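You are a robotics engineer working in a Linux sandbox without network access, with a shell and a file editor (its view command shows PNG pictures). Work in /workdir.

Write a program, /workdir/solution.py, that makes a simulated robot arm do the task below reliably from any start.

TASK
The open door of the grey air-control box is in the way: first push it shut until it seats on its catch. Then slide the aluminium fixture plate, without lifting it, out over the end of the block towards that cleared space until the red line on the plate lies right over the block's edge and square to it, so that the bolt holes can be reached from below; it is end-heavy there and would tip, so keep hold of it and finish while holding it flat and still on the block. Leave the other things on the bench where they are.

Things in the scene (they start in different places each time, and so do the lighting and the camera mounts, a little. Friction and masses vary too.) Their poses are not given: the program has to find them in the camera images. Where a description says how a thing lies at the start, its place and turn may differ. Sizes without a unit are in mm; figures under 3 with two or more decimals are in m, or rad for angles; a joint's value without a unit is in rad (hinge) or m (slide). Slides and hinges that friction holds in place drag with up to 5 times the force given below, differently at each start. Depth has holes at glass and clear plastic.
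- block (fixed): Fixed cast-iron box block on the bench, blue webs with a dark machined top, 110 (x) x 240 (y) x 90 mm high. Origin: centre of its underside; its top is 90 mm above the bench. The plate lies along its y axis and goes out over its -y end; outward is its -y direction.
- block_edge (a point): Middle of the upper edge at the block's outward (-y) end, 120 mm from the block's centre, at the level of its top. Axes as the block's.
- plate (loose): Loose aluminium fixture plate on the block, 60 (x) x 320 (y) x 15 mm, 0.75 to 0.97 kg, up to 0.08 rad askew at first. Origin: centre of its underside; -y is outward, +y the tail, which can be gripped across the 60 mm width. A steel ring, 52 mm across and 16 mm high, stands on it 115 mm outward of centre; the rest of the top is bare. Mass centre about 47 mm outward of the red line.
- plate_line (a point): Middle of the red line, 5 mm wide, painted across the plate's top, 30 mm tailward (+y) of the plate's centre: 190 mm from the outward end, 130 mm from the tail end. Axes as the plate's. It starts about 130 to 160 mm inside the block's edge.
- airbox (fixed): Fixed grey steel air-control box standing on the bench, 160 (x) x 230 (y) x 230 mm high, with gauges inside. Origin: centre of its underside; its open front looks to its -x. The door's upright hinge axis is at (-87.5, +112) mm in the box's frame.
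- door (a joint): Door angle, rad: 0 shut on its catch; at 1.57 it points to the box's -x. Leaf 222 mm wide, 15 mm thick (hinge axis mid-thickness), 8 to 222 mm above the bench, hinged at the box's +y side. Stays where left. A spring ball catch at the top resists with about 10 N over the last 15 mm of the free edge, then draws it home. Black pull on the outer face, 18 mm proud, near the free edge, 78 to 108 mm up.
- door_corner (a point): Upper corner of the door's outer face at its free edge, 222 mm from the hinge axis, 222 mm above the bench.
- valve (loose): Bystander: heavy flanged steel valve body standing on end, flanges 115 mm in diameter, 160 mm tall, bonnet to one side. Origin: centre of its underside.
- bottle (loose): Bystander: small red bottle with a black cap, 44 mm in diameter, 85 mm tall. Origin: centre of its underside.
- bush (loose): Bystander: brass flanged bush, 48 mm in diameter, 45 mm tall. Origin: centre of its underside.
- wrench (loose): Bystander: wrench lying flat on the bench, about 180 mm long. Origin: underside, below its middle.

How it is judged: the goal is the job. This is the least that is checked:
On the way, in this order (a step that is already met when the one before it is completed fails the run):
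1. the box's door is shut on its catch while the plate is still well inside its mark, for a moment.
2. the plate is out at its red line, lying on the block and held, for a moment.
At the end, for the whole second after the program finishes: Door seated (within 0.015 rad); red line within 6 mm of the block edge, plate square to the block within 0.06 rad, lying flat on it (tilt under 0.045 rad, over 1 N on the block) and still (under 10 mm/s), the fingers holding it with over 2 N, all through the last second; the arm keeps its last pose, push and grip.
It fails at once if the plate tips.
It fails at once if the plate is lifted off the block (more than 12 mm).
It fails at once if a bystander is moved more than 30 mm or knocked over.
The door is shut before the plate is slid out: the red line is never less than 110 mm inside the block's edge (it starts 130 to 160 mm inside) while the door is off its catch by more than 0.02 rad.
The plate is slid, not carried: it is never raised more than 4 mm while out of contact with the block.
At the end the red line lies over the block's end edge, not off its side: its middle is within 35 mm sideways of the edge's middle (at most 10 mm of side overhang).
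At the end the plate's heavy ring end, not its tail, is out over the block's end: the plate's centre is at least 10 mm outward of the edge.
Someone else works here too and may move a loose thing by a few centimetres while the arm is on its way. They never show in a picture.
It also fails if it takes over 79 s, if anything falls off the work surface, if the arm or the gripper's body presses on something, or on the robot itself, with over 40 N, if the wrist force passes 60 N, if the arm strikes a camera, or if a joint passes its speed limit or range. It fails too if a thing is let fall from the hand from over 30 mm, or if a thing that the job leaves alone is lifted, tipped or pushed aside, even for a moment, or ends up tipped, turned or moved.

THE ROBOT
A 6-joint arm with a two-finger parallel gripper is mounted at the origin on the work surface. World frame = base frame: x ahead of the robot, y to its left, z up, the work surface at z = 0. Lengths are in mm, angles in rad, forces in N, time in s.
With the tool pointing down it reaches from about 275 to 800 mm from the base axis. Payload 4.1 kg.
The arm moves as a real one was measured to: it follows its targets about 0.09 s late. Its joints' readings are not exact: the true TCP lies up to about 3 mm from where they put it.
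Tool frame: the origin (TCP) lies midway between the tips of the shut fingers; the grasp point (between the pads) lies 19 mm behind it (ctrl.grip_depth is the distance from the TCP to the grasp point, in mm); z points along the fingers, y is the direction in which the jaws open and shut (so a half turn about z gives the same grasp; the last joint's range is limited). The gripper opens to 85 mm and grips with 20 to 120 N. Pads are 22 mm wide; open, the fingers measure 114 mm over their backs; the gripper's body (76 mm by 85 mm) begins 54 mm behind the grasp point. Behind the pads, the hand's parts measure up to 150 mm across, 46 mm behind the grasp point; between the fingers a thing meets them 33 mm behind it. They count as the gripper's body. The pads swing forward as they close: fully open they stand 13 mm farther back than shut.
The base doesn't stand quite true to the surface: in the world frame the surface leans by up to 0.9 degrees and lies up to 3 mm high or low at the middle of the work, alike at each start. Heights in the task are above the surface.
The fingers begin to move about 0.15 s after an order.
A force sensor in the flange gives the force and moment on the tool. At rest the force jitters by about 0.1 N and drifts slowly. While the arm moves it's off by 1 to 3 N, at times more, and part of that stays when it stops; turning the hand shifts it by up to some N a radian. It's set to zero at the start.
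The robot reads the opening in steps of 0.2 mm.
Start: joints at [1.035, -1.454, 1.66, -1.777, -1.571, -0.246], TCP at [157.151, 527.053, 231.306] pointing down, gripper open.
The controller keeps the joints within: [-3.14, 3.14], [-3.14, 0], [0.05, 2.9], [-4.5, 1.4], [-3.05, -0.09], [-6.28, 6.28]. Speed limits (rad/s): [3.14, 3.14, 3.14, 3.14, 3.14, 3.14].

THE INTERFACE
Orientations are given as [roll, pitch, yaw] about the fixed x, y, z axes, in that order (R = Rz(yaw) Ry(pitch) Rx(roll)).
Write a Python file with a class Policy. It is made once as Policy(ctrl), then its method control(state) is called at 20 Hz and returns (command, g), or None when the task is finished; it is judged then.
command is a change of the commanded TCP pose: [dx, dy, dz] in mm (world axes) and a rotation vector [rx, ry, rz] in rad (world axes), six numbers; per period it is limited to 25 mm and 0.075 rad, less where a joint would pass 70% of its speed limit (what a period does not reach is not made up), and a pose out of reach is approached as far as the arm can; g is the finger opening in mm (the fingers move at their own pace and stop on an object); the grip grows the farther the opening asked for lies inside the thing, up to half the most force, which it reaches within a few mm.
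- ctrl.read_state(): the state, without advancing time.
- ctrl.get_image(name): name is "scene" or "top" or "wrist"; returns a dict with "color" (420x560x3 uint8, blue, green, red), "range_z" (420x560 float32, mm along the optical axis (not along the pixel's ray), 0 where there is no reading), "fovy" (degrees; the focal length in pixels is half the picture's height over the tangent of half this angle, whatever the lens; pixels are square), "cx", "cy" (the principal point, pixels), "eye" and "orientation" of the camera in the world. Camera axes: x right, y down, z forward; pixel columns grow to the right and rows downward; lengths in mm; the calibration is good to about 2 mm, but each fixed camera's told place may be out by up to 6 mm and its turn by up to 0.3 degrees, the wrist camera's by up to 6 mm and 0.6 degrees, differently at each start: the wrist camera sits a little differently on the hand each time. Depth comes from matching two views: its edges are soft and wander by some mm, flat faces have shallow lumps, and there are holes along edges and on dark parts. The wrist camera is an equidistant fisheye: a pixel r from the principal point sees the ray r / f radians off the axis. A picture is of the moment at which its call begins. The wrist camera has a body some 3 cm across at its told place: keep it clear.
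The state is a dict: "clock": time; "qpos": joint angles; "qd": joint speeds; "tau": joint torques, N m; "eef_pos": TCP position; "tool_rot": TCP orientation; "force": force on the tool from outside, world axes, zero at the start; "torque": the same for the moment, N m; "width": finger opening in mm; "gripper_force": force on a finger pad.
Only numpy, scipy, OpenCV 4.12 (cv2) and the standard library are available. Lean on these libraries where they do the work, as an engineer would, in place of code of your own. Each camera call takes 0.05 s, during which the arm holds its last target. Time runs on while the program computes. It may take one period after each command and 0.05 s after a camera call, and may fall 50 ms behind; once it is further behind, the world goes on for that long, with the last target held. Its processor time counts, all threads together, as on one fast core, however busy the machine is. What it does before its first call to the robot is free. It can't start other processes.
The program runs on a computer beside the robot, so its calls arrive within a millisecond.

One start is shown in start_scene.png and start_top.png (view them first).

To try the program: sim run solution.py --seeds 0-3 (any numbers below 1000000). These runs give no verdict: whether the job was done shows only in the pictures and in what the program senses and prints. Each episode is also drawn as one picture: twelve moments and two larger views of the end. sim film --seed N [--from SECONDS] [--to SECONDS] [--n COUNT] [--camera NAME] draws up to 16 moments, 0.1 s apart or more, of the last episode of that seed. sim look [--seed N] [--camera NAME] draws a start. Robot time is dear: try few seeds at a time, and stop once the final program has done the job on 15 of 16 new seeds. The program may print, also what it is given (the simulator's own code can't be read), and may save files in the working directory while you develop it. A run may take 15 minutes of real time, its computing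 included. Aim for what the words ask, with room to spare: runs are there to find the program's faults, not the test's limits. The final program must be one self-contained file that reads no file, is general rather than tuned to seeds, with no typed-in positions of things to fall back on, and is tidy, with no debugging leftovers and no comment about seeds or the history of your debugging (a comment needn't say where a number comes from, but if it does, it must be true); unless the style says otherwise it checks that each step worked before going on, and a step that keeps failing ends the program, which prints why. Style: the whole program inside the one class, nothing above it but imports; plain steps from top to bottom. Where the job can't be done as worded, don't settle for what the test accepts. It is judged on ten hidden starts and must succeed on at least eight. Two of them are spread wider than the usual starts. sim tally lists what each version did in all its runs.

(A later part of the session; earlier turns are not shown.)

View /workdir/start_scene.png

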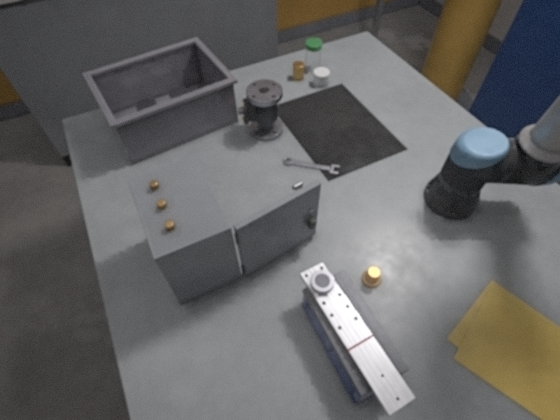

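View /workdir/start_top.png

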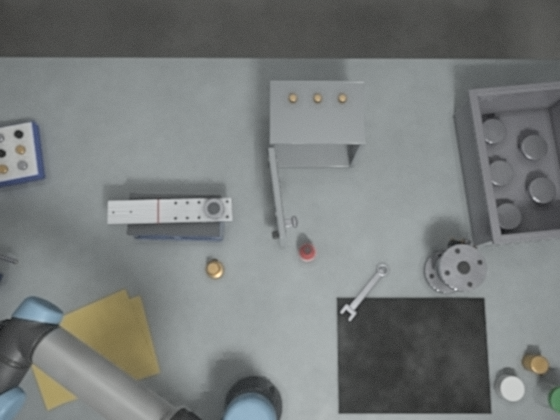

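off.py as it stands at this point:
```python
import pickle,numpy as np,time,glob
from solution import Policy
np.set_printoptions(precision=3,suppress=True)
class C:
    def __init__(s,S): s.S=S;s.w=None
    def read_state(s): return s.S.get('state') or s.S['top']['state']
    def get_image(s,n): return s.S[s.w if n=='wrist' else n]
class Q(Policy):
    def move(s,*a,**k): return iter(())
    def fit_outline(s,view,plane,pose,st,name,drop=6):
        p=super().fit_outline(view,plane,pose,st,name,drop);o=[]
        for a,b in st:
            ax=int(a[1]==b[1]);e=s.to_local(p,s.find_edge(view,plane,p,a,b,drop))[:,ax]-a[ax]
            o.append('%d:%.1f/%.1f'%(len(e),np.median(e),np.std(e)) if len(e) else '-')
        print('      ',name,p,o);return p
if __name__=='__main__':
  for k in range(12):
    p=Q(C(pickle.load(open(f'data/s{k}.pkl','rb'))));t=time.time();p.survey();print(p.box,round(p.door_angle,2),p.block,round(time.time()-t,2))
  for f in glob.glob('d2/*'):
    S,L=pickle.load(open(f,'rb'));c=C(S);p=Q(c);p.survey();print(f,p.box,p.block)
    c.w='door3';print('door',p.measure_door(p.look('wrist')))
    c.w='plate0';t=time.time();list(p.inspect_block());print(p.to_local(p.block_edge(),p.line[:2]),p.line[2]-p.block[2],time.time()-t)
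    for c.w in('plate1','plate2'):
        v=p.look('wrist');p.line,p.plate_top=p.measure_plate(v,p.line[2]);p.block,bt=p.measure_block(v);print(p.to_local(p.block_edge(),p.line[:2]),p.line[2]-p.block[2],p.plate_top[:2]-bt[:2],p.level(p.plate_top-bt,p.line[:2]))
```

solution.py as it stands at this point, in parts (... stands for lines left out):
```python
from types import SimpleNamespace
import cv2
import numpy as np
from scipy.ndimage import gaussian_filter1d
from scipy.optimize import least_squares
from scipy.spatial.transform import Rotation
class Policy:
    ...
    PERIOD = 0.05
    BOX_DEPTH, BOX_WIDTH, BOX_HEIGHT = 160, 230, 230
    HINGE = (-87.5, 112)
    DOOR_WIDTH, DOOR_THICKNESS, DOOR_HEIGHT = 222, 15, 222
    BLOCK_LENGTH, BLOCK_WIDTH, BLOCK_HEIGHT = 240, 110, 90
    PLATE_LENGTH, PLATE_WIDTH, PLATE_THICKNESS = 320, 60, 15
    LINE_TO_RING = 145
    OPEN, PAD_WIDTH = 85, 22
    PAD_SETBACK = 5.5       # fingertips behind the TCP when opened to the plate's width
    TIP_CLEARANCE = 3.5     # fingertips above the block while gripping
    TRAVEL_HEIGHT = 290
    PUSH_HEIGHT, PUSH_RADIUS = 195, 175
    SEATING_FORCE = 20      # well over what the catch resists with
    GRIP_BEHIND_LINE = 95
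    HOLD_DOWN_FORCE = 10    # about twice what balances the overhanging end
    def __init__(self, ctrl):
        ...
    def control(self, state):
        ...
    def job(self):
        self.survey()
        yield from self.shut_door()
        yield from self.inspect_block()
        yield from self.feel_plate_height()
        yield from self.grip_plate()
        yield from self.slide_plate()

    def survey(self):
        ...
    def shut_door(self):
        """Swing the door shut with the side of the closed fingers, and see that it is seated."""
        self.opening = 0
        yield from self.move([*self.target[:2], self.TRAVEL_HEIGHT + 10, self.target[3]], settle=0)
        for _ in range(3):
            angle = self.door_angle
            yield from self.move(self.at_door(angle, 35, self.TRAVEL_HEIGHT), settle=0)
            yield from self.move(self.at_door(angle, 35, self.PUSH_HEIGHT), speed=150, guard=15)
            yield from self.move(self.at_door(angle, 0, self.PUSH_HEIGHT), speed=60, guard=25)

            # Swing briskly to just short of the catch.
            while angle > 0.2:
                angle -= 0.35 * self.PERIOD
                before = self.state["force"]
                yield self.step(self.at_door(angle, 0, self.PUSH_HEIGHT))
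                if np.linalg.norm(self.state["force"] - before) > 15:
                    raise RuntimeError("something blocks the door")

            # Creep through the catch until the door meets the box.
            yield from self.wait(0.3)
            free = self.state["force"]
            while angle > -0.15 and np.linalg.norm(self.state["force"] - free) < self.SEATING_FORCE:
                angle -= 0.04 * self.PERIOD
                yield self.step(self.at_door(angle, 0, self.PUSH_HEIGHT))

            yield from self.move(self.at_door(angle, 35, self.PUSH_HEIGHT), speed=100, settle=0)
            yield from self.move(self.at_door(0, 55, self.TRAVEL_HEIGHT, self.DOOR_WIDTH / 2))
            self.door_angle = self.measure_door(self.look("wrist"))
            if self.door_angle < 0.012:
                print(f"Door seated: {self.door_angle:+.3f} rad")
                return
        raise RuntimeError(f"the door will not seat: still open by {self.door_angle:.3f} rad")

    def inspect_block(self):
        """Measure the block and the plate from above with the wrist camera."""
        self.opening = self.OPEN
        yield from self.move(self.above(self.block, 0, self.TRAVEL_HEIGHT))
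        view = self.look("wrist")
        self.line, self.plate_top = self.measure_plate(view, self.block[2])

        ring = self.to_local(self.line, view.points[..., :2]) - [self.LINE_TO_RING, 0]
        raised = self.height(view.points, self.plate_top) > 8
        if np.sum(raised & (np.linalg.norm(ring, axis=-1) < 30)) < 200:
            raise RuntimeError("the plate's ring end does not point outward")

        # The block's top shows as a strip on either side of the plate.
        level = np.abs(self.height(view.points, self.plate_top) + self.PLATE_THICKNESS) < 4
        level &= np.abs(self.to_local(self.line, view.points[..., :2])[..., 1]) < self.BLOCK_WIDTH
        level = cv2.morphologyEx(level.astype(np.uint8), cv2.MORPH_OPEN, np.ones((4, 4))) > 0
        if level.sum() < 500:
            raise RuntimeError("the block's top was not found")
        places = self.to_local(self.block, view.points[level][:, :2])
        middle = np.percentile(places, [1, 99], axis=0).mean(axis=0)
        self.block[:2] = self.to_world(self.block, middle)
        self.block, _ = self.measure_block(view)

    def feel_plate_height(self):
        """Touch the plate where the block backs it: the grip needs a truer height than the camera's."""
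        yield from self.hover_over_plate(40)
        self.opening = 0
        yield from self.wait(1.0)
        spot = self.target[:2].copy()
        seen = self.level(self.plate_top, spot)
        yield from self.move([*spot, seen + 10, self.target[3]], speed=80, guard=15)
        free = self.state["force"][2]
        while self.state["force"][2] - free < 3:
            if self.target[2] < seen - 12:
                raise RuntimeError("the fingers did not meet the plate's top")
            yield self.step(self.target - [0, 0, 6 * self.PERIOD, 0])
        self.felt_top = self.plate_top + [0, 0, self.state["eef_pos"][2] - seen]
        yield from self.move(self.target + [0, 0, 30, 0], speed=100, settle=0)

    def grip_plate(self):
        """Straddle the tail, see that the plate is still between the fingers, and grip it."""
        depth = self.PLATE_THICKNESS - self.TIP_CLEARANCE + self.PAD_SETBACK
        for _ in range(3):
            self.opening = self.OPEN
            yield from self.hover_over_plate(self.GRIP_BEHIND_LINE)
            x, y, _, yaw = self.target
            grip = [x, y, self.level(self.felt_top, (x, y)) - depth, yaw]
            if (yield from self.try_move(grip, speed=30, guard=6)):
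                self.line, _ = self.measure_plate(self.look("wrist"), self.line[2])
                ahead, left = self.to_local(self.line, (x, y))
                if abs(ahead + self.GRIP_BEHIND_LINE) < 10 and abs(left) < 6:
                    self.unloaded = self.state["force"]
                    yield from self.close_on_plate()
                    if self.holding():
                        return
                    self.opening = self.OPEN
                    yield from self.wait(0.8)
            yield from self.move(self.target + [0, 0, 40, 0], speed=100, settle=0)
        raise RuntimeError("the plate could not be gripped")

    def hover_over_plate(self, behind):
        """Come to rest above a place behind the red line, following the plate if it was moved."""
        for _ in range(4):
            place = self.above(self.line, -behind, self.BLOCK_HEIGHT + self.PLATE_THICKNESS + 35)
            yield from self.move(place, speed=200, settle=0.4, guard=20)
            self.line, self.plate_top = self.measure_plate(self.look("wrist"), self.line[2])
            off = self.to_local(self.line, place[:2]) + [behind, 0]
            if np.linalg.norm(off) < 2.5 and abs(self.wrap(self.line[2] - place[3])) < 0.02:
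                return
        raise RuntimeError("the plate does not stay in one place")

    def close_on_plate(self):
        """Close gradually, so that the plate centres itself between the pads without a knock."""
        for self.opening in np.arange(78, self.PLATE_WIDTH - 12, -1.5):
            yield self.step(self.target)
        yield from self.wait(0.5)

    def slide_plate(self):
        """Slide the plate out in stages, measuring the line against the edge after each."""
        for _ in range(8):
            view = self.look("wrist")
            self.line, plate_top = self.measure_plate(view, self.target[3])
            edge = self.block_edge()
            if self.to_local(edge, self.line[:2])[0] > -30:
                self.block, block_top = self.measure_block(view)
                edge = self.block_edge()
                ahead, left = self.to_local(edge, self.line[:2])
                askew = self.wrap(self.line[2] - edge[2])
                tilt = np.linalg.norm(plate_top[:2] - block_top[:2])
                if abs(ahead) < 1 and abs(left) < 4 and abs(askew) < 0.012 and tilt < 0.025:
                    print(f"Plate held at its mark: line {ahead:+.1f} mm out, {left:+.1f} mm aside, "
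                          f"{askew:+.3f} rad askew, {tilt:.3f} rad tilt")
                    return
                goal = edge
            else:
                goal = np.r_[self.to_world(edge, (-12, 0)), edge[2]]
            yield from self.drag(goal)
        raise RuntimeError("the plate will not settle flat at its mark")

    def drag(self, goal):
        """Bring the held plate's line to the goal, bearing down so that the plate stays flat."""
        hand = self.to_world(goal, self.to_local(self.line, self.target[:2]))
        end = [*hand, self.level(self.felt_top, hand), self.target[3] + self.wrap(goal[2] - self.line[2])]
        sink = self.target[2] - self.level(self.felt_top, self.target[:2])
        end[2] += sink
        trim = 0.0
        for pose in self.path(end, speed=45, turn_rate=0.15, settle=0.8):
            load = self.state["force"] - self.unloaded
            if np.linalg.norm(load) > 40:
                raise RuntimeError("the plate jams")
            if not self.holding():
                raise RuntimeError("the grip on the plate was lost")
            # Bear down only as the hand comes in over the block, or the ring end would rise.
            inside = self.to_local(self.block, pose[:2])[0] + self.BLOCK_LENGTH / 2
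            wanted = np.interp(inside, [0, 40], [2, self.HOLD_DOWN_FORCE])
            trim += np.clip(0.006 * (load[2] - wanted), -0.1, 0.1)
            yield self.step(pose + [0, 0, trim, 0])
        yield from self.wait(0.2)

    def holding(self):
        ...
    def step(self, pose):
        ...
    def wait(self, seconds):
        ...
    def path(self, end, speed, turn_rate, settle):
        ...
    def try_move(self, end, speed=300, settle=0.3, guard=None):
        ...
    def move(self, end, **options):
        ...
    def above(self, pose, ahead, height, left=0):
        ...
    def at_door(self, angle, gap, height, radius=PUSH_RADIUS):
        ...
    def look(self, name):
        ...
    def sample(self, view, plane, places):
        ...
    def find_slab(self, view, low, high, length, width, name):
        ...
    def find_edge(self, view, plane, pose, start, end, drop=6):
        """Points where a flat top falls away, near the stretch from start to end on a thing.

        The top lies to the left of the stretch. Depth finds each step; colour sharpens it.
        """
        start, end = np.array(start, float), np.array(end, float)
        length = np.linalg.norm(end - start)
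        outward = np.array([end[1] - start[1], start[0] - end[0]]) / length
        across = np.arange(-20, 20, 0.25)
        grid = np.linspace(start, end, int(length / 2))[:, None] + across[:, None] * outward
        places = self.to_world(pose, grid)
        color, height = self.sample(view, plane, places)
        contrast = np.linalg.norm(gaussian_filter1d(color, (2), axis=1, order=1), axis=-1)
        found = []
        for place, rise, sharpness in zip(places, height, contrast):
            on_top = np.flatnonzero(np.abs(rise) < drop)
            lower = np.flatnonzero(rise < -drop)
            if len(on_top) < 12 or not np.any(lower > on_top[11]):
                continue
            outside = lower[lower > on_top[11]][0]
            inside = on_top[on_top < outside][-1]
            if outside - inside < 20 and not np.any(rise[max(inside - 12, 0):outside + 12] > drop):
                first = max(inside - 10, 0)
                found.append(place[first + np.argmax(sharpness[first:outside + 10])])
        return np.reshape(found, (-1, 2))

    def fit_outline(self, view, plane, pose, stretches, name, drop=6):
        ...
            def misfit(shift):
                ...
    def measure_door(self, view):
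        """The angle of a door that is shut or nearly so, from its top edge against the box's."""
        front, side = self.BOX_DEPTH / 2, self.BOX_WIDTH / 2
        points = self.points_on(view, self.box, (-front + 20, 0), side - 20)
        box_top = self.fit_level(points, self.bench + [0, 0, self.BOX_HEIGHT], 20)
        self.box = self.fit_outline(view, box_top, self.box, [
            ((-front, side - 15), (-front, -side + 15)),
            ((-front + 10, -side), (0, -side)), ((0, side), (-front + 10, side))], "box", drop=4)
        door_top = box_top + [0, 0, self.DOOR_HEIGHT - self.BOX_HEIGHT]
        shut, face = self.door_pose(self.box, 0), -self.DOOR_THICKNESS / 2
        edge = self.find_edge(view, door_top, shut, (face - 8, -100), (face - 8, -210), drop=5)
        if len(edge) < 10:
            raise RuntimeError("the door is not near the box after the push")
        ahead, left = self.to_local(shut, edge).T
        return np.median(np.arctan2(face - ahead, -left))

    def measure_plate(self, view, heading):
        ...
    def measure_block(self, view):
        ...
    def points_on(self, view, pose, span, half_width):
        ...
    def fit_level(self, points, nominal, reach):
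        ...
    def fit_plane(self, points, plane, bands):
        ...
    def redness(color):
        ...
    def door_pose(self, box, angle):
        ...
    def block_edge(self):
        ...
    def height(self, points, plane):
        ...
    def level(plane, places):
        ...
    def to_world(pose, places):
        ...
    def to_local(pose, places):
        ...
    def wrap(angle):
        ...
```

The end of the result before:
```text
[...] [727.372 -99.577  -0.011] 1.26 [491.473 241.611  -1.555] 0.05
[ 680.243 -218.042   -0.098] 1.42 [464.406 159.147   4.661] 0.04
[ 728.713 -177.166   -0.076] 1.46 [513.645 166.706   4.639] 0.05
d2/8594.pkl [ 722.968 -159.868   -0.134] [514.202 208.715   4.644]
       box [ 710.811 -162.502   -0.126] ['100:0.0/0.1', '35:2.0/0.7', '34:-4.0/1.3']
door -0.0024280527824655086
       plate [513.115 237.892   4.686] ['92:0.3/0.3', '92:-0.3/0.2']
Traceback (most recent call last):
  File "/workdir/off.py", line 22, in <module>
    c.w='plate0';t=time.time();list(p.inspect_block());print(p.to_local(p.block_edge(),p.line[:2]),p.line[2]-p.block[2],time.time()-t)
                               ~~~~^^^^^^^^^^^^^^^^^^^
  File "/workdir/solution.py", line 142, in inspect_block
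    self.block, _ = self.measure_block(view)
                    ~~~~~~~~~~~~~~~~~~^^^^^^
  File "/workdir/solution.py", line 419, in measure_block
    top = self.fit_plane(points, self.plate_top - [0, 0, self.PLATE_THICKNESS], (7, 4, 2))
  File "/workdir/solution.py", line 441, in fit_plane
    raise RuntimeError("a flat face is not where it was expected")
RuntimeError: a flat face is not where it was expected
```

```bash
cd /workdir; cat > dbg.py <<'E'
from off import *
import cv2
rows=[]
for f in sorted(glob.glob('d2/*')):
    S,L=pickle.load(open(f,'rb'));c=C(S);p=Q(c);p.survey()
    c.w='door3';v=p.look('wrist');print('door',p.measure_door(v))
    pts=p.points_on(v,p.box,(-60,0),90);top=p.fit_level(pts,p.bench+[0,0,230],20)
    pb=p.fit_level(v.points[::2,::2],p.bench,20);print(top,pb,p.level(top-pb,p.box[:2]-[80,0]))
    g=np.dstack(np.meshgrid(np.arange(0,-130,-.3),np.arange(130,-130,-.3),indexing='ij'))
    col,h=p.sample(v,top,p.to_world(p.box,g))
    hh=cv2.applyColorMap(np.clip(np.nan_to_num(h,nan=-99)*8+200,0,255).astype('uint8'),cv2.COLORMAP_TURBO)
    rows.append(np.hstack([col.astype('uint8'),hh]))
    c.w='plate0';v=p.look('wrist');l,t=p.measure_plate(v,p.block[2]);print(t,p.level(t-p.bench,l[:2]))
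    print(np.histogram(p.height(p.points_on(v,p.block,(-110,110),50),t),np.arange(-24,8,2))[0])
cv2.imwrite('m.png',np.vstack(rows[:3]))
E
python3 dbg.py
```

View /workdir/m.png

```text
       box [ 697.781 -154.696   -0.104] ['100:0.0/0.1', '35:0.0/0.3', '33:0.2/1.6']
door -0.002477059153906281
[ -0.005  -0.006 230.373] [-0.006 -0.006  0.506] 230.60019024128695
       plate [499.889 246.859   4.576] ['92:0.0/0.3', '92:-0.0/0.3']
[ -0.01    0.    107.981] 96.02237255990434
[  11   11   18  211  843  144   51   37   50   52   84 1259 1131   23
    8]
       box [ 714.206 -202.298    0.012] ['100:0.0/0.1', '32:1.8/0.7', '33:-2.0/0.7']
door -0.006026712747279125
[ -0.009   0.003 238.536] [-0.008  0.003  8.292] 229.713226942032
       plate [471.418 182.853  -1.616] ['92:0.0/0.3', '92:-0.0/0.3']
[  0.006   0.003 104.319] 109.04463997189683
[   0    1    1  282 1107  140   45   43   48   64   86 1327 1199   26
    8]
       box [749.094 -69.545   0.07 ] ['100:-0.0/0.1', '34:0.5/0.7', '30:-0.5/1.6']
door -5.2652493143899644e-17
[ -0.008   0.001 235.129] [-0.009  0.001  5.672] 229.95315165477467
       plate [498.207 301.515  -1.521] ['92:0.0/0.4', '92:-0.0/0.3']
[ -0.002   0.004 105.113] 109.76993745372769
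[   6    6   16  205 1083  183   47   63   48   49   80 1398 1281   16
    8]
       box [ 710.811 -162.502   -0.126] ['100:0.0/0.1', '35:2.0/0.7', '34:-4.0/1.3']
door -0.0024280527824655086
[ -0.006   0.008 237.749] [-0.006  0.007 10.426] 227.703172532685
       plate [513.115 237.892   4.686] ['92:0.3/0.3', '92:-0.3/0.2']
[  0.005   0.001 106.756] 108.28965599101852
[  17   20   11  161  971  172   63   45   43   59   98 1299 1198   23
   10]
```

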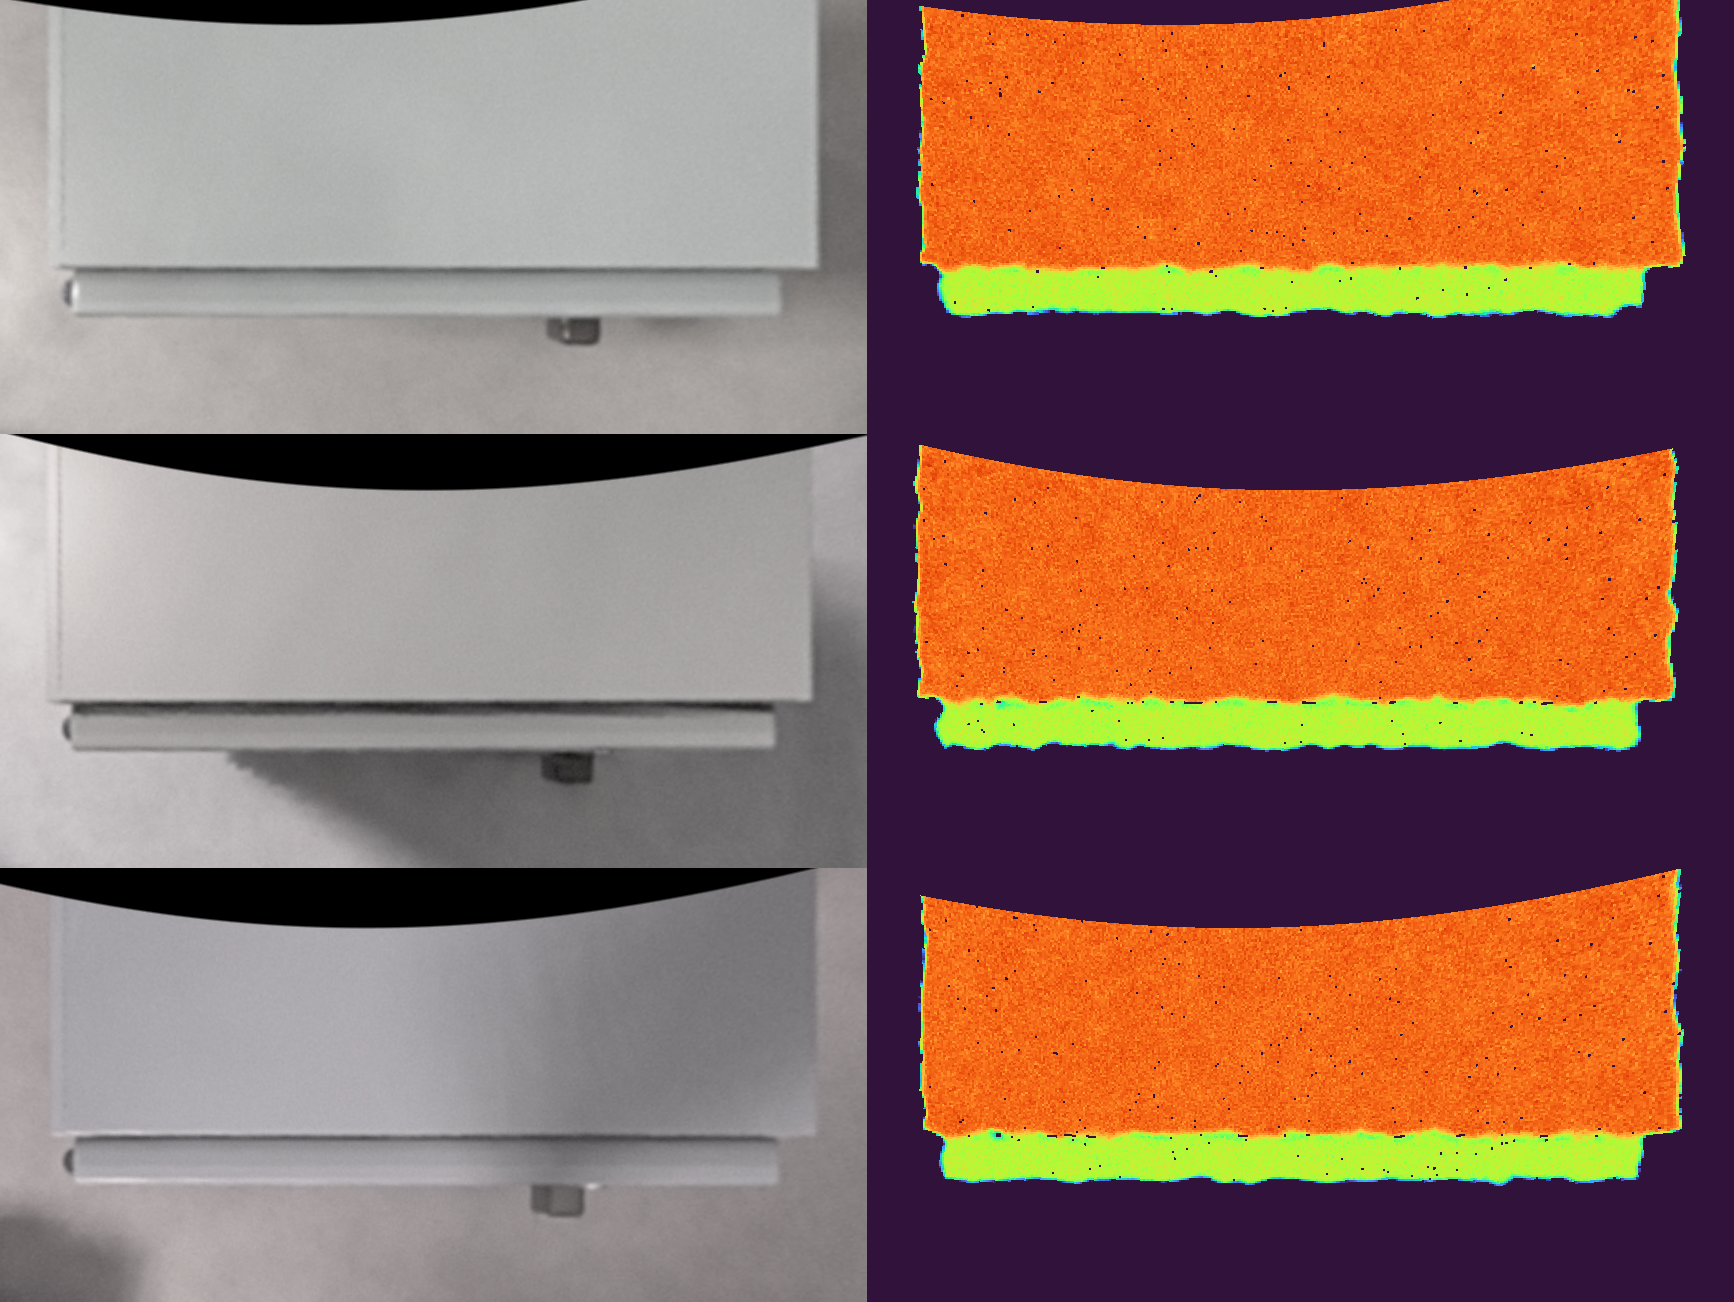

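```bash
cd /workdir; python3 - <<'E'
s=open('solution.py').read()
a=s.index("        # The block's top shows as a strip");b=s.index("        self.block, _ = self.measure_block(view)")
s=s[:a]+'''        # The block's top shows as long strips beside the plate.
        places = self.to_local(self.block, view.points[..., :2])
        strips = np.abs(self.height(view.points, self.plate_top) + self.PLATE_THICKNESS) < 4
        strips &= np.all(np.abs(places) < [self.BLOCK_LENGTH / 2 + 70, self.BLOCK_WIDTH / 2 + 30], axis=-1)
        patches = cv2.morphologyEx(strips.astype(np.uint8), cv2.MORPH_CLOSE, np.ones((3, 3)))
        patches = cv2.morphologyEx(patches, cv2.MORPH_OPEN, np.ones((5, 5)))
        _, labels, stats, _ = cv2.connectedComponentsWithStats(patches)
        strips &= (labels > 0) & (stats[labels, cv2.CC_STAT_AREA] > 1000)
        if not strips.any():
            raise RuntimeError("the block's top was not found")
        middle = np.percentile(places[strips, 0], [3, 97]).mean()
        self.block[:2] = self.to_world(self.block, (middle, 0))
'''+s[b:]
s=s.replace('''        self.box = self.fit_outline(view, box_top, self.box, [
            ((-front, side - 15), (-front, -side + 15)),
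            ((-front + 10, -side), (0, -side)), ((0, side), (-front + 10, side))], "box", drop=4)
''','''        front_edge = ((-front, side - 25), (-front, -side + 25))
        self.box = self.fit_outline(view, box_top, self.box, [front_edge], "box", drop=4)
''').replace("(face - 8, -210)","(face - 8, -200)").replace("angle > 0.2:","angle > 0.22:").replace("gaussian_filter1d(color, (2),","gaussian_filter1d(color, 2,")
open('solution.py','w').write(s)
E
python3 off.py | tail -n +13
```

```text
d2/8594.pkl [ 722.968 -159.868   -0.134] [514.202 208.715   4.644]
       box [ 711.345 -158.427   -0.125] ['90:0.0/0.0']
door -0.002512881308250317
       plate [513.115 237.892   4.686] ['92:0.3/0.3', '92:-0.3/0.2']
       block [507.056 201.349   4.644] ['112:1.4/0.9', '21:-1.5/3.9', '112:-2.0/1.7', '20:2.2/4.6']
[-156.651    3.573] 0.041882254536847796 0.12972044944763184
       plate [513.08  238.101   4.687] ['92:0.5/0.2', '92:-0.5/0.2']
       block [506.947 199.235   4.648] ['105:1.0/0.6', '-', '103:-1.0/1.0', '22:0.0/3.9']
[-159.084    3.629] 0.038772736375463523 [ 0.002 -0.   ] 14.96734363728945
       plate [513.478 238.515   4.684] ['56:0.7/0.2', '56:-0.7/0.3']
       block [507.665 199.887   4.654] ['61:0.8/0.3', '-', '58:-1.0/0.3', '19:0.0/0.6']
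[-158.9      3.545] 0.030221676777431483 [0.001 0.001] 14.938866903136304
d2/710.pkl [752.271 -63.667   0.045] [496.779 282.998  -1.492]
       box [748.718 -63.922   0.07 ] ['90:0.0/0.1']
door -2.9281873263891116e-17
       plate [498.207 301.515  -1.521] ['92:0.0/0.4', '92:-0.0/0.3']
       block [502.286 278.706  -1.507] ['112:1.3/2.2', '19:-1.0/1.6', '112:-1.2/0.9', '22:0.7/3.7']
[-143.203   -2.624] -0.013734405403748706 0.1407315731048584
       plate [498.491 301.252  -1.519] ['92:0.3/0.5', '92:-0.3/0.3']
       block [502.858 278.087  -1.512] ['107:0.8/2.1', '-', '104:-1.0/0.8', '20:-0.2/1.7']
[-143.505   -2.989] -0.006831294185764447 [0.002 0.001] 15.055941165277554
       plate [499.255 301.249  -1.517] ['51:0.3/0.2', '49:-0.3/0.2']
       block [502.809 278.266  -1.512] ['62:0.7/1.0', '-', '59:-1.0/0.4', '19:-0.0/0.6']
[-143.094   -2.193] -0.004791482926029822 [ 0.001 -0.   ] 15.118372869375326
d2/1314.pkl [ 717.28  -206.778   -0.031] [475.263 151.608  -1.569]
       box [ 714.252 -206.815    0.012] ['90:0.0/0.1']
door -0.0063581219332721275
       plate [471.418 182.853  -1.616] ['92:0.0/0.3', '92:-0.0/0.3']
       block [476.467 159.3    -1.559] ['112:1.5/2.2', '19:-1.2/0.9', '112:-1.0/0.7', '19:0.5/0.8']
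[-143.575   -4.762] -0.05784620536297491 0.13007140159606934
       plate [471.374 182.58   -1.616] ['92:0.3/0.3', '92:-0.3/0.2']
       block [476.364 158.459  -1.561] ['112:0.5/1.0', '-', '110:-0.5/0.6', '19:0.0/0.3']
[-144.158   -4.764] -0.054907510083505695 [0.002 0.   ] 15.067191179055596
       plate [471.562 182.53   -1.614] ['58:0.5/0.2', '55:-0.5/0.2']
       block [476.557 158.733  -1.562] ['68:0.5/0.9', '-', '66:-0.5/0.1', '19:0.0/0.7']
[-143.744   -4.78 ] -0.052683369193786245 [0.003 0.001] 15.024311415303105
d2/1228.pkl [ 707.84  -150.424   -0.081] [502.896 218.156   4.65 ]
       box [ 698.33  -149.436   -0.104] ['90:0.0/0.0']
door -0.0034513751764183313
       plate [499.889 246.859   4.576] ['92:0.0/0.3', '92:-0.0/0.3']
       block [493.955 215.321   4.653] ['112:0.5/0.9', '20:-0.3/0.4', '112:-0.7/1.0', '19:0.2/0.7']
[-152.09     4.068] -0.0765659948970363 0.1392960548400879
       plate [500.463 246.81    4.578] ['92:0.2/0.2', '92:-0.3/0.2']
       block [494.499 214.823   4.65 ] ['110:0.5/0.2', '-', '108:-0.5/0.5', '19:-0.0/0.3']
[-152.391    3.959] -0.07142962790674279 [0. 0.] 15.214826984477423
       plate [500.78  246.805   4.579] ['59:0.2/0.2', '55:-0.2/0.2']
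       block [495.051 214.923   4.65 ] ['65:0.5/0.2', '-', '62:-0.5/0.1', '18:0.0/0.3']
[-151.939    3.714] -0.07068843973720096 [-0.001 -0.   ] 15.1274146338382
```

```bash
cd /workdir; mkdir -p d3; cat > devtail.py <<'E'

import pickle
Base=Policy
class Spy:
    def __init__(s,c): s.c=c;s.shots=[]
    def read_state(s): return s.c.read_state()
    def get_image(s,n):
        im=s.c.get_image(n);s.shots.append((n,s.c.read_state(),im));return im
class Policy(Base):
    def __init__(s,c):
        np.set_printoptions(precision=3,suppress=True)
        super().__init__(Spy(c));s.log=[]
    def control(s,st):
        g=s.steps.gi_yieldfrom; tag=g.__name__ if g else ''
        s.log.append((tag,st,s.target.copy()))
        r=super().control(st)
        if r is None:
            key=int(s.ctrl.shots[0][2]['eye'][2]*100)%10000
            u=getattr(s,'unloaded',0)
            print('key',key,'load',st['force']-u,'w',st['width'],'gf',round(st['gripper_force'],1))
            if hasattr(s,'felt_top'): print('tips over block',round(st['eef_pos'][2]-s.level(s.felt_top,st['eef_pos'][:2])+20.5,1))
            pickle.dump((s.ctrl.shots,s.log),open(f'/workdir/d3/{key}.pkl','wb'))
        return r
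    def measure_plate(s,v,h):
        l,t=super().measure_plate(v,h);e=s.block_edge()
        print('  t%.1f'%s.state['clock'],'line/edge',s.to_local(e,l[:2]).round(1),round(s.wrap(l[2]-e[2]),3),'hand/line',s.to_local(l,s.state['eef_pos'][:2]).round(1),round(s.wrap(s.target[3]-l[2]),3),'slope',t[:2])
        return l,t
    def feel_plate_height(s):
        yield from super().feel_plate_height()
        print('  felt-seen',round((s.felt_top-s.plate_top)[2],1))
E
cat solution.py devtail.py > dev.py; sim run dev.py --seeds 0-3
```

```text
seed 0: ran (40.25 s, 0.65 s of it while the program computed)
  peaks (forces smoothed over 0.04 s; joint_speed as a share of its limit): {'wrist_N': 23.01, 'joint_speed': 0.49}
  printed:
    Door seated: -0.003 rad
      t19.3 line/edge [-148.8   -3.1] 0.043 hand/line [28.9  1.8] -0.043 slope [ 0.003 -0.001]
      t21.1 line/edge [-157.5    2.9] 0.042 hand/line [-39.8   0.6] -0.001 slope [0.004 0.002]
      felt-seen -3.0
      t26.5 line/edge [-158.1    3.6] 0.038 hand/line [-94.4  -1.1] 0.004 slope [0.004 0.002]
      t29.6 line/edge [-157.8    3.2] 0.036 hand/line [-94.7  -0.9] 0.006 slope [0.005 0.002]
      t31.2 line/edge [-157.8    1.8] 0.047 hand/line [-94.7   1.8] -0.005 slope [0.004 0.001]
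      t37.2 line/edge [-12.4   0.5] 0.006 hand/line [-94.7   2.1] -0.011 slope [0.004 0.001]
      t38.8 line/edge [ 0. -0.] -0.0 hand/line [-94.7   2.2] -0.011 slope [0.005 0.001]
    Plate held at its mark: line -0.2 mm out, +0.3 mm aside, +0.000 rad askew, 0.002 rad tilt
    key 8594 load [ 1.054  3.509 10.255] w 58.31 gf 64.2
    tips over block 4.8
seed 1: ran (38.81 s, 0.56 s of it while the program computed)
  peaks (forces smoothed over 0.04 s; joint_speed as a share of its limit): {'wrist_N': 23.32, 'joint_speed': 0.49}
  printed:
    Door seated: +0.000 rad
      t19.1 line/edge [-138.5    2.8] -0.029 hand/line [18.6 -2.3] 0.029 slope [-0.003  0.002]
      t21.0 line/edge [-142.3   -2.3] -0.012 hand/line [-40.8  -0.3] -0.0 slope [-0.003  0.004]
      felt-seen -0.6
      t25.9 line/edge [-142.4   -1.7] -0.009 hand/line [-94.9  -0.4] -0.002 slope [-0.006  0.003]
      t28.8 line/edge [-142.1   -1.8] -0.01 hand/line [-95.2  -0.4] -0.002 slope [-0.003  0.003]
      t30.3 line/edge [-142.1   -0. ] -0.023 hand/line [-95.3  -3.2] 0.012 slope [-0.002  0.003]
      t35.8 line/edge [-12.3   0.5] 0.002 hand/line [-95.2  -3.1] 0.009 slope [-0.002  0.003]
      t37.4 line/edge [ 0.  -0.1] -0.002 hand/line [-95.2  -3.2] 0.011 slope [-0.003  0.003]
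    Plate held at its mark: line -0.4 mm out, +0.1 mm aside, -0.003 rad askew, 0.002 rad tilt
    key 710 load [-0.328  3.338 10.282] w 58.31 gf 64.3
    tips over block 4.8
seed 2: ran (39.58 s, 0.58 s of it while the program computed)
  peaks (forces smoothed over 0.04 s; joint_speed as a share of its limit): {'wrist_N': 22.61, 'joint_speed': 0.5}
  printed:
    Door seated: -0.004 rad
      t19.1 line/edge [-148.7   -4.8] -0.073 hand/line [28.3  6.9] 0.073 slope [-0.01  0.  ]
      t20.9 line/edge [-151.9    5.2] -0.073 hand/line [-40.1  -1. ] -0.002 slope [-0.009  0.   ]
      felt-seen 1.5
      t25.8 line/edge [-151.8    5.3] -0.073 hand/line [-95.2  -0.1] 0.0 slope [-0.01   0.001]
      t29.2 line/edge [-151.6    5.6] -0.072 hand/line [-95.3  -0.3] -0.001 slope [-0.008 -0.001]
      t30.7 line/edge [-151.7    4.7] -0.062 hand/line [-95.4   1.8] -0.011 slope [-0.01 -0.  ]
      t36.5 line/edge [-12.5   0.4] 0.001 hand/line [-95.3   1.8] -0.012 slope [-0.008 -0.001]
      t38.1 line/edge [0. 0.] 0.0 hand/line [-95.3   1.7] -0.012 slope [-0.009 -0.001]
    Plate held at its mark: line -0.1 mm out, +0.1 mm aside, +0.000 rad askew, 0.002 rad tilt
    key 1228 load [ 0.165  4.982 10.134] w 58.480000000000004 gf 64.1
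    tips over block 4.4
seed 3: ran (39.47 s, 0.47 s of it while the program computed)
  peaks (forces smoothed over 0.04 s; joint_speed as a share of its limit): {'wrist_N': 23.07, 'joint_speed': 0.49}
  printed:
    Door seated: -0.006 rad
      t19.4 line/edge [-151.2   -3.8] -0.047 hand/line [31.   5.3] 0.047 slope [0.006 0.002]
      t21.2 line/edge [-143.2   -5.1] -0.059 hand/line [-40.4   0.3] 0.0 slope [-0.     0.003]
      felt-seen -2.3
      t26.5 line/edge [-143.3   -4.6] -0.059 hand/line [-94.9  -0.4] -0.0 slope [0.002 0.003]
      t29.4 line/edge [-143.    -4.8] -0.057 hand/line [-95.2  -0.1] -0.002 slope [0.    0.003]
      t30.9 line/edge [-143.1   -5.1] -0.054 hand/line [-95.2   0.8] -0.006 slope [0.    0.003]
      t36.4 line/edge [-12.2   0.3] 0.0 hand/line [-95.2   0.8] -0.006 slope [0.    0.002]
      t38.0 line/edge [0.  0.1] 0.0 hand/line [-95.2   0.8] -0.006 slope [0.001 0.002]
    Plate held at its mark: line -0.1 mm out, +0.2 mm aside, -0.000 rad askew, 0.003 rad tilt
    key 1314 load [ 1.105  3.116 10.093] w 58.480000000000004 gf 63.6
    tips over block 4.7
seed 0 drawn, picture: /workdir/pics/film_20_0.png
seed 1 drawn, picture: /workdir/pics/film_20_1.png
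seed 2 drawn, picture: /workdir/pics/film_20_2.png
seed 3 drawn, picture: /workdir/pics/film_20_3.png
4 run
```

```bash
cd /workdir; cat > fin.py <<'E'
import sys,pickle,numpy as np,cv2
from solution import Policy
np.set_printoptions(precision=2,suppress=True)
class C:
    def read_state(s): return s.st
    def get_image(s,n): return s.im[n]
tiles=[]
for k in sys.argv[1:]:
    S,L=pickle.load(open(f'd3/{k}.pkl','rb'));c=C();c.st=L[0][1];c.im={n:im for n,_,im in S}
    p=Policy(c);p.survey();v=p.look('wrist');yaw=L[-1][2][3]
    l,t=p.measure_plate(v,yaw)
    g=np.dstack(np.meshgrid(np.arange(25,-25,-1/3),np.arange(70,-70,-1/3),indexing='ij'))
    col,h=p.sample(v,t-[0,0,15],p.to_world(l,g));col=(255*(col/255)**.7).astype('uint8')
    for y in(57,75,93):
        col[y,:25]=col[y,-25:]=col[y,195:225]=(0,255,0) if y==75 else (0,255,255)
    cv2.putText(col,k,(2,14),0,.5,(255,0,0),1);tiles.append(col)
    sl=[(s['force'],s['eef_pos']) for tg,s,_ in L if tg=='slide_plate'];F=np.array([a for a,b in sl])
    if len(sys.argv)<6: print(k,(F[::6,2]-F[0,2]).round(1))
while len(tiles)%4: tiles.append(tiles[0]*0)
cv2.imwrite('m.png',np.vstack([np.hstack(tiles[i:i+4]) for i in range(0,len(tiles),4)]))
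E
python3 fin.py 8594 710 1228 1314
```

View /workdir/m.png

View /workdir/pics/film_20_0.png

```text
8594 [ 0.  -2.3 -3.4 -3.8 -3.7 -2.5 -2.   1.   1.8  3.1  3.5  4.6  3.7  4.6
  4.4  4.2  4.3  3.5  3.1  2.8  3.   3.8  3.4  3.   3.1]
710 [ 0.  -2.4 -2.2 -1.4 -1.5  0.3  2.4  2.7  4.1  4.6  5.2  5.   5.1  5.4
  4.8  4.1  3.8  3.5  3.8  4.5  3.8  3.6  3.4]
1228 [ 0.  -3.3 -4.3 -3.7 -4.8 -2.5 -0.9  0.7  1.1  2.8  2.5  2.9  3.1  3.5
  3.4  3.3  3.2  2.5  2.4  2.6  4.   3.   3.   2.8]
1314 [ 0.  -2.8 -2.6 -2.8 -1.4  0.3  1.5  2.6  3.6  4.   4.4  4.5  4.4  4.
  3.6  3.6  3.2  2.8  3.1  3.9  3.1  2.9  2.8]
```

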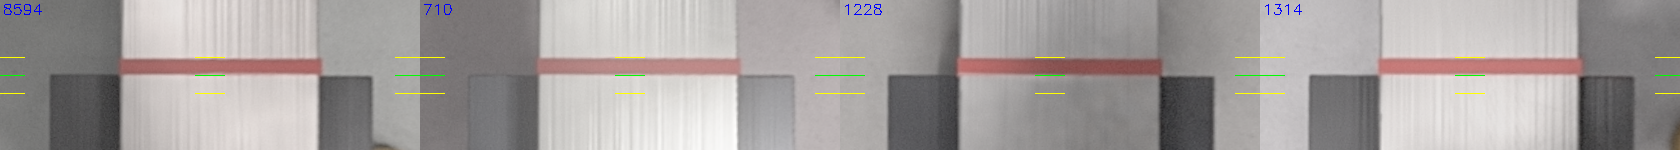

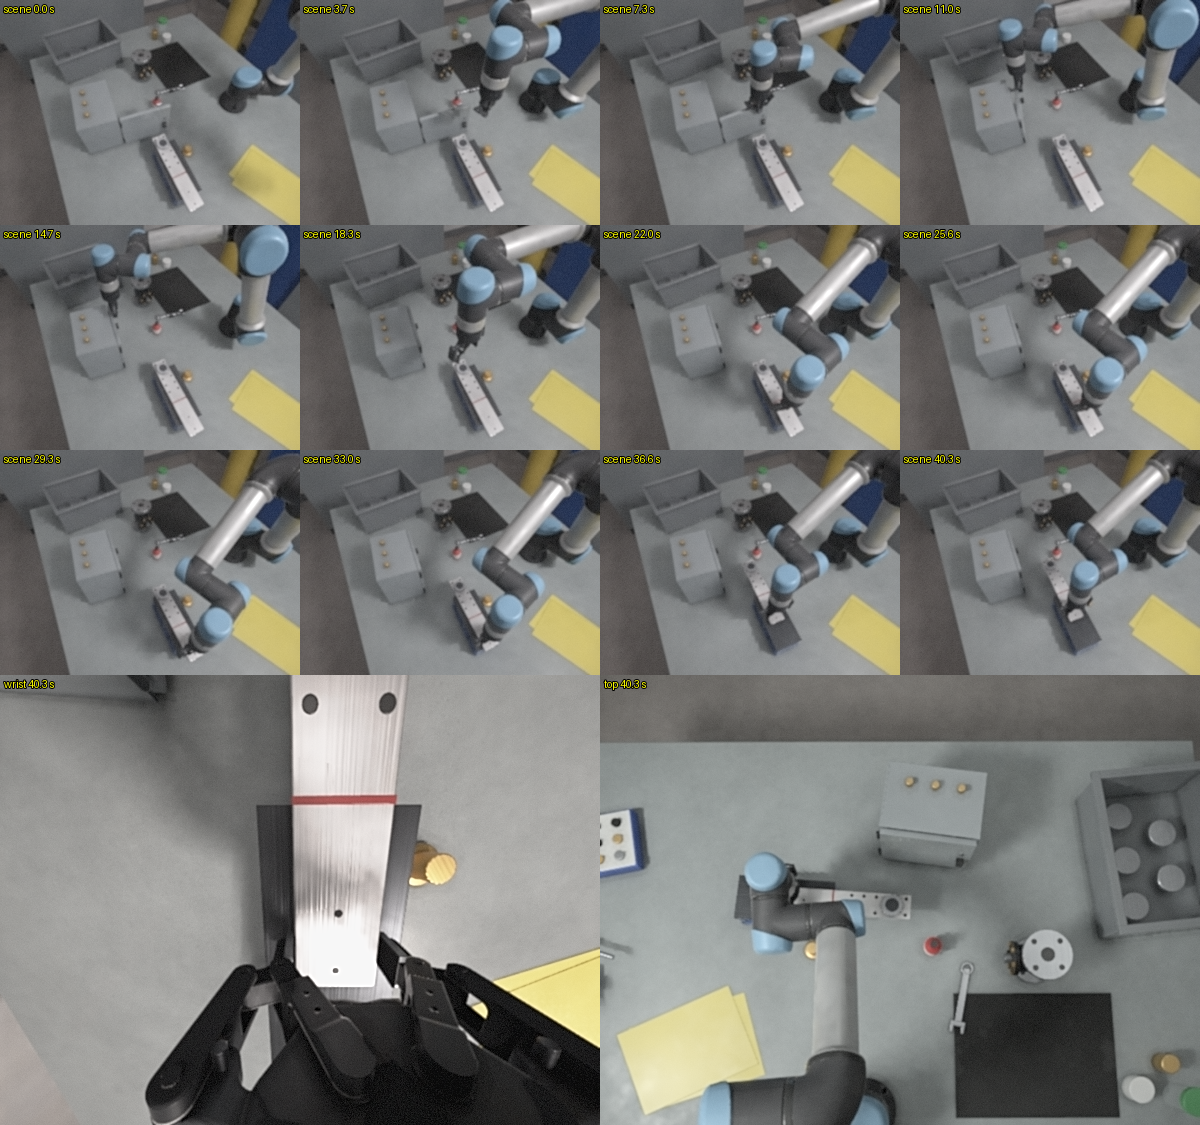

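```bash
cd /workdir; python3 - <<'E'
s=open('solution.py').read()
a=s.index("    def feel_plate_height");b=s.index("    def slide_plate")
s=s[:a]+'''    def feel_plate_height(self):
        """Touch the plate where the block backs it: the grip needs a truer height than the camera's."""
        for _ in range(3):
            yield from self.hover_over_plate(40)
            self.opening = 0
            yield from self.wait(1.0)
            x, y, _, yaw = hover = self.target
            seen = self.level(self.plate_top, (x, y))
            yield from self.move([x, y, seen + 10, yaw], speed=80, guard=15)
            free = self.state["force"][2]
            while self.state["force"][2] - free < 3 and self.target[2] > seen - 11:
                yield self.step(self.target - [0, 0, 6 * self.PERIOD, 0])
            touched = self.state["force"][2] - free >= 3
            self.felt_top = self.plate_top + [0, 0, self.state["eef_pos"][2] - seen]
            yield from self.move(hover, speed=100, settle=0)
            if touched:
                return
        raise RuntimeError("the fingers did not meet the plate's top")

    def grip_plate(self):
        """Straddle the tail, see that the plate is still between the fingers, and grip it."""
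        depth = self.PLATE_THICKNESS - self.TIP_CLEARANCE + self.PAD_SETBACK
        for _ in range(3):
            yield from self.hover_over_plate(self.GRIP_BEHIND_LINE)
            x, y, _, yaw = hover = self.target
            grip = [x, y, self.level(self.felt_top, (x, y)) - depth, yaw]
            lowered = yield from self.try_move(grip, speed=30, guard=6)
            if lowered and self.sight_plate() and self.hand_is_over(self.GRIP_BEHIND_LINE, 6):
                self.unloaded = self.state["force"]
                # Close gradually, so that the plate centres itself between the pads without a knock.
                for opening in np.arange(78, self.PLATE_WIDTH - 12, -1.5):
                    self.opening = opening
                    yield self.step(self.target)
                yield from self.wait(0.5)
                if self.holding():
                    return
                self.opening = self.OPEN
                yield from self.wait(0.8)
            yield from self.move(hover, speed=100, settle=0)
        raise RuntimeError("the plate could not be gripped")

'''+s[b:]
a=s.index("    def drag(")
s=s[:a]+'''    def hover_over_plate(self, behind):
        """Come to rest, fingers open, above a place behind the red line; follow a moved plate."""
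        self.opening = self.OPEN
        for _ in range(5):
            place = self.above(self.line, -behind, self.BLOCK_HEIGHT + self.PLATE_THICKNESS + 35)
            yield from self.move(place, speed=200, settle=0.5, guard=20)
            if not self.sight_plate():
                yield from self.inspect_block()
            elif self.hand_is_over(behind, 2.5):
                return
        raise RuntimeError("the plate does not stay in one place")

    def sight_plate(self):
        """Measure the plate afresh from close by; False if its red line has left the view."""
        try:
            self.line, self.plate_top = self.measure_plate(self.look("wrist"), self.line[2])
        except RuntimeError:
            return False
        return True

    def hand_is_over(self, behind, tolerance):
        off = self.to_local(self.line, self.target[:2]) + [behind, 0]
        return np.linalg.norm(off) < tolerance and abs(self.wrap(self.line[2] - self.target[3])) < 0.03

'''+s[a:]
s=s.replace('''        end = [*hand, self.level(self.felt_top, hand), self.target[3] + self.wrap(goal[2] - self.line[2])]
        sink = self.target[2] - self.level(self.felt_top, self.target[:2])
        end[2] += sink
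''','''        shift = hand - self.target[:2]
        end = self.target + [*shift, shift @ self.felt_top[:2], self.wrap(goal[2] - self.line[2])]
''').replace("self.door_angle < 0.012","self.door_angle < 0.01").replace("abs(ahead) < 1 and","abs(ahead) < 1.5 and")
open('solution.py','w').write(s)
E
cat solution.py devtail.py > dev.py
cat dev.py - > inj.py <<'E'
Dev=Policy
class Policy(Dev):
    n=0;m=0
    def hover_over_plate(s,behind):
        s.n+=1
        if s.n==3: s.line=np.r_[s.to_world(s.line,(-65,25)),s.line[2]+.15];print('INJ line lost')
        yield from super().hover_over_plate(behind)
        if s.n==1: print('INJ miss touch');yield from s.move(s.above(s.line,-40,140,45))
        if s.n==3: print('INJ finger on plate');yield from s.move(s.above(s.line,-95,140,22))
E
sim run inj.py --seeds 4-5
```

```text
seed 4: ran (48.53 s, 0.42 s of it while the program computed)
  peaks (forces smoothed over 0.04 s; joint_speed as a share of its limit): {'wrist_N': 29.34, 'joint_speed': 0.49}
  printed:
    Door seated: +0.001 rad
      t20.5 line/edge [-148.     6.8] -0.057 hand/line [28.3 -5.2] 0.057 slope [0.001 0.003]
      t22.4 line/edge [-140.7    3.6] -0.054 hand/line [-40.6  -0.4] -0.001 slope [-0.001  0.003]
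    INJ miss touch
      felt-seen -10.4
      t30.3 line/edge [-140.8    4.2] -0.054 hand/line [-94.9  -0.7] 0.001 slope [-0.002  0.003]
    INJ line lost
      t36.7 line/edge [-141.2    3.3] -0.054 hand/line [21.4 -2.1] 0.054 slope [-0.003  0.003]
      t38.8 line/edge [-140.7    4. ] -0.056 hand/line [-95.4  -1. ] 0.001 slope [-0.003  0.004]
    INJ finger on plate
      t43.4 line/edge [-140.8    4. ] -0.066 hand/line [-94.9  -0.9] 0.01 slope [-0.003  0.003]
    Stopped: the plate could not be gripped
    key 1052 load [ 4.637  3.18  -0.107] w 85.0 gf 0.0
    tips over block 65.7
seed 5: ran (54.81 s, 0.81 s of it while the program computed)
  peaks (forces smoothed over 0.04 s; joint_speed as a share of its limit): {'wrist_N': 23.81, 'joint_speed': 0.49}
  printed:
    Door seated: -0.001 rad
      t19.7 line/edge [-141.7   -9.6] -0.068 hand/line [21. 11.] 0.068 slope [-0.009 -0.   ]
      t21.6 line/edge [-142.   -5.] -0.069 hand/line [-40.2  -0.3] -0.0 slope [-0.005 -0.001]
    INJ miss touch
      t29.3 line/edge [-141.9   -5.8] -0.063 hand/line [-40.1   1.1] -0.006 slope [-0.004 -0.   ]
      felt-seen 4.1
    INJ line lost
      t35.6 line/edge [-142.2   -5.8] -0.064 hand/line [21.8  7.2] 0.064 slope [-0.012 -0.   ]
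      t37.7 line/edge [-141.3   -5.4] -0.065 hand/line [-95.6  -0.6] 0.002 slope [-0.004 -0.001]
    INJ finger on plate
      t42.0 line/edge [-141.4   -5.3] -0.068 hand/line [-94.9  -0.4] 0.003 slope [-0.007 -0.   ]
      t44.7 line/edge [-141.3   -5.2] -0.067 hand/line [-95.   -0.4] 0.002 slope [-0.005 -0.   ]
      t46.3 line/edge [-141.3   -6.5] -0.057 hand/line [-95.1   2.1] -0.008 slope [-0.004 -0.001]
      t51.7 line/edge [-12.3   0.4] 0.004 hand/line [-95.1   2.3] -0.012 slope [-0.004 -0.   ]
      t53.3 line/edge [0. 0.] -0.001 hand/line [-95.1   2.2] -0.011 slope [-0.004 -0.001]
    Plate held at its mark: line -0.0 mm out, +0.1 mm aside, -0.001 rad askew, 0.003 rad tilt
    key 9806 load [ 0.467  2.851 10.013] w 58.480000000000004 gf 64.3
    tips over block 4.2
seed 4 drawn, picture: /workdir/pics/film_22_4.png
seed 5 drawn, picture: /workdir/pics/film_22_5.png
2 run
```

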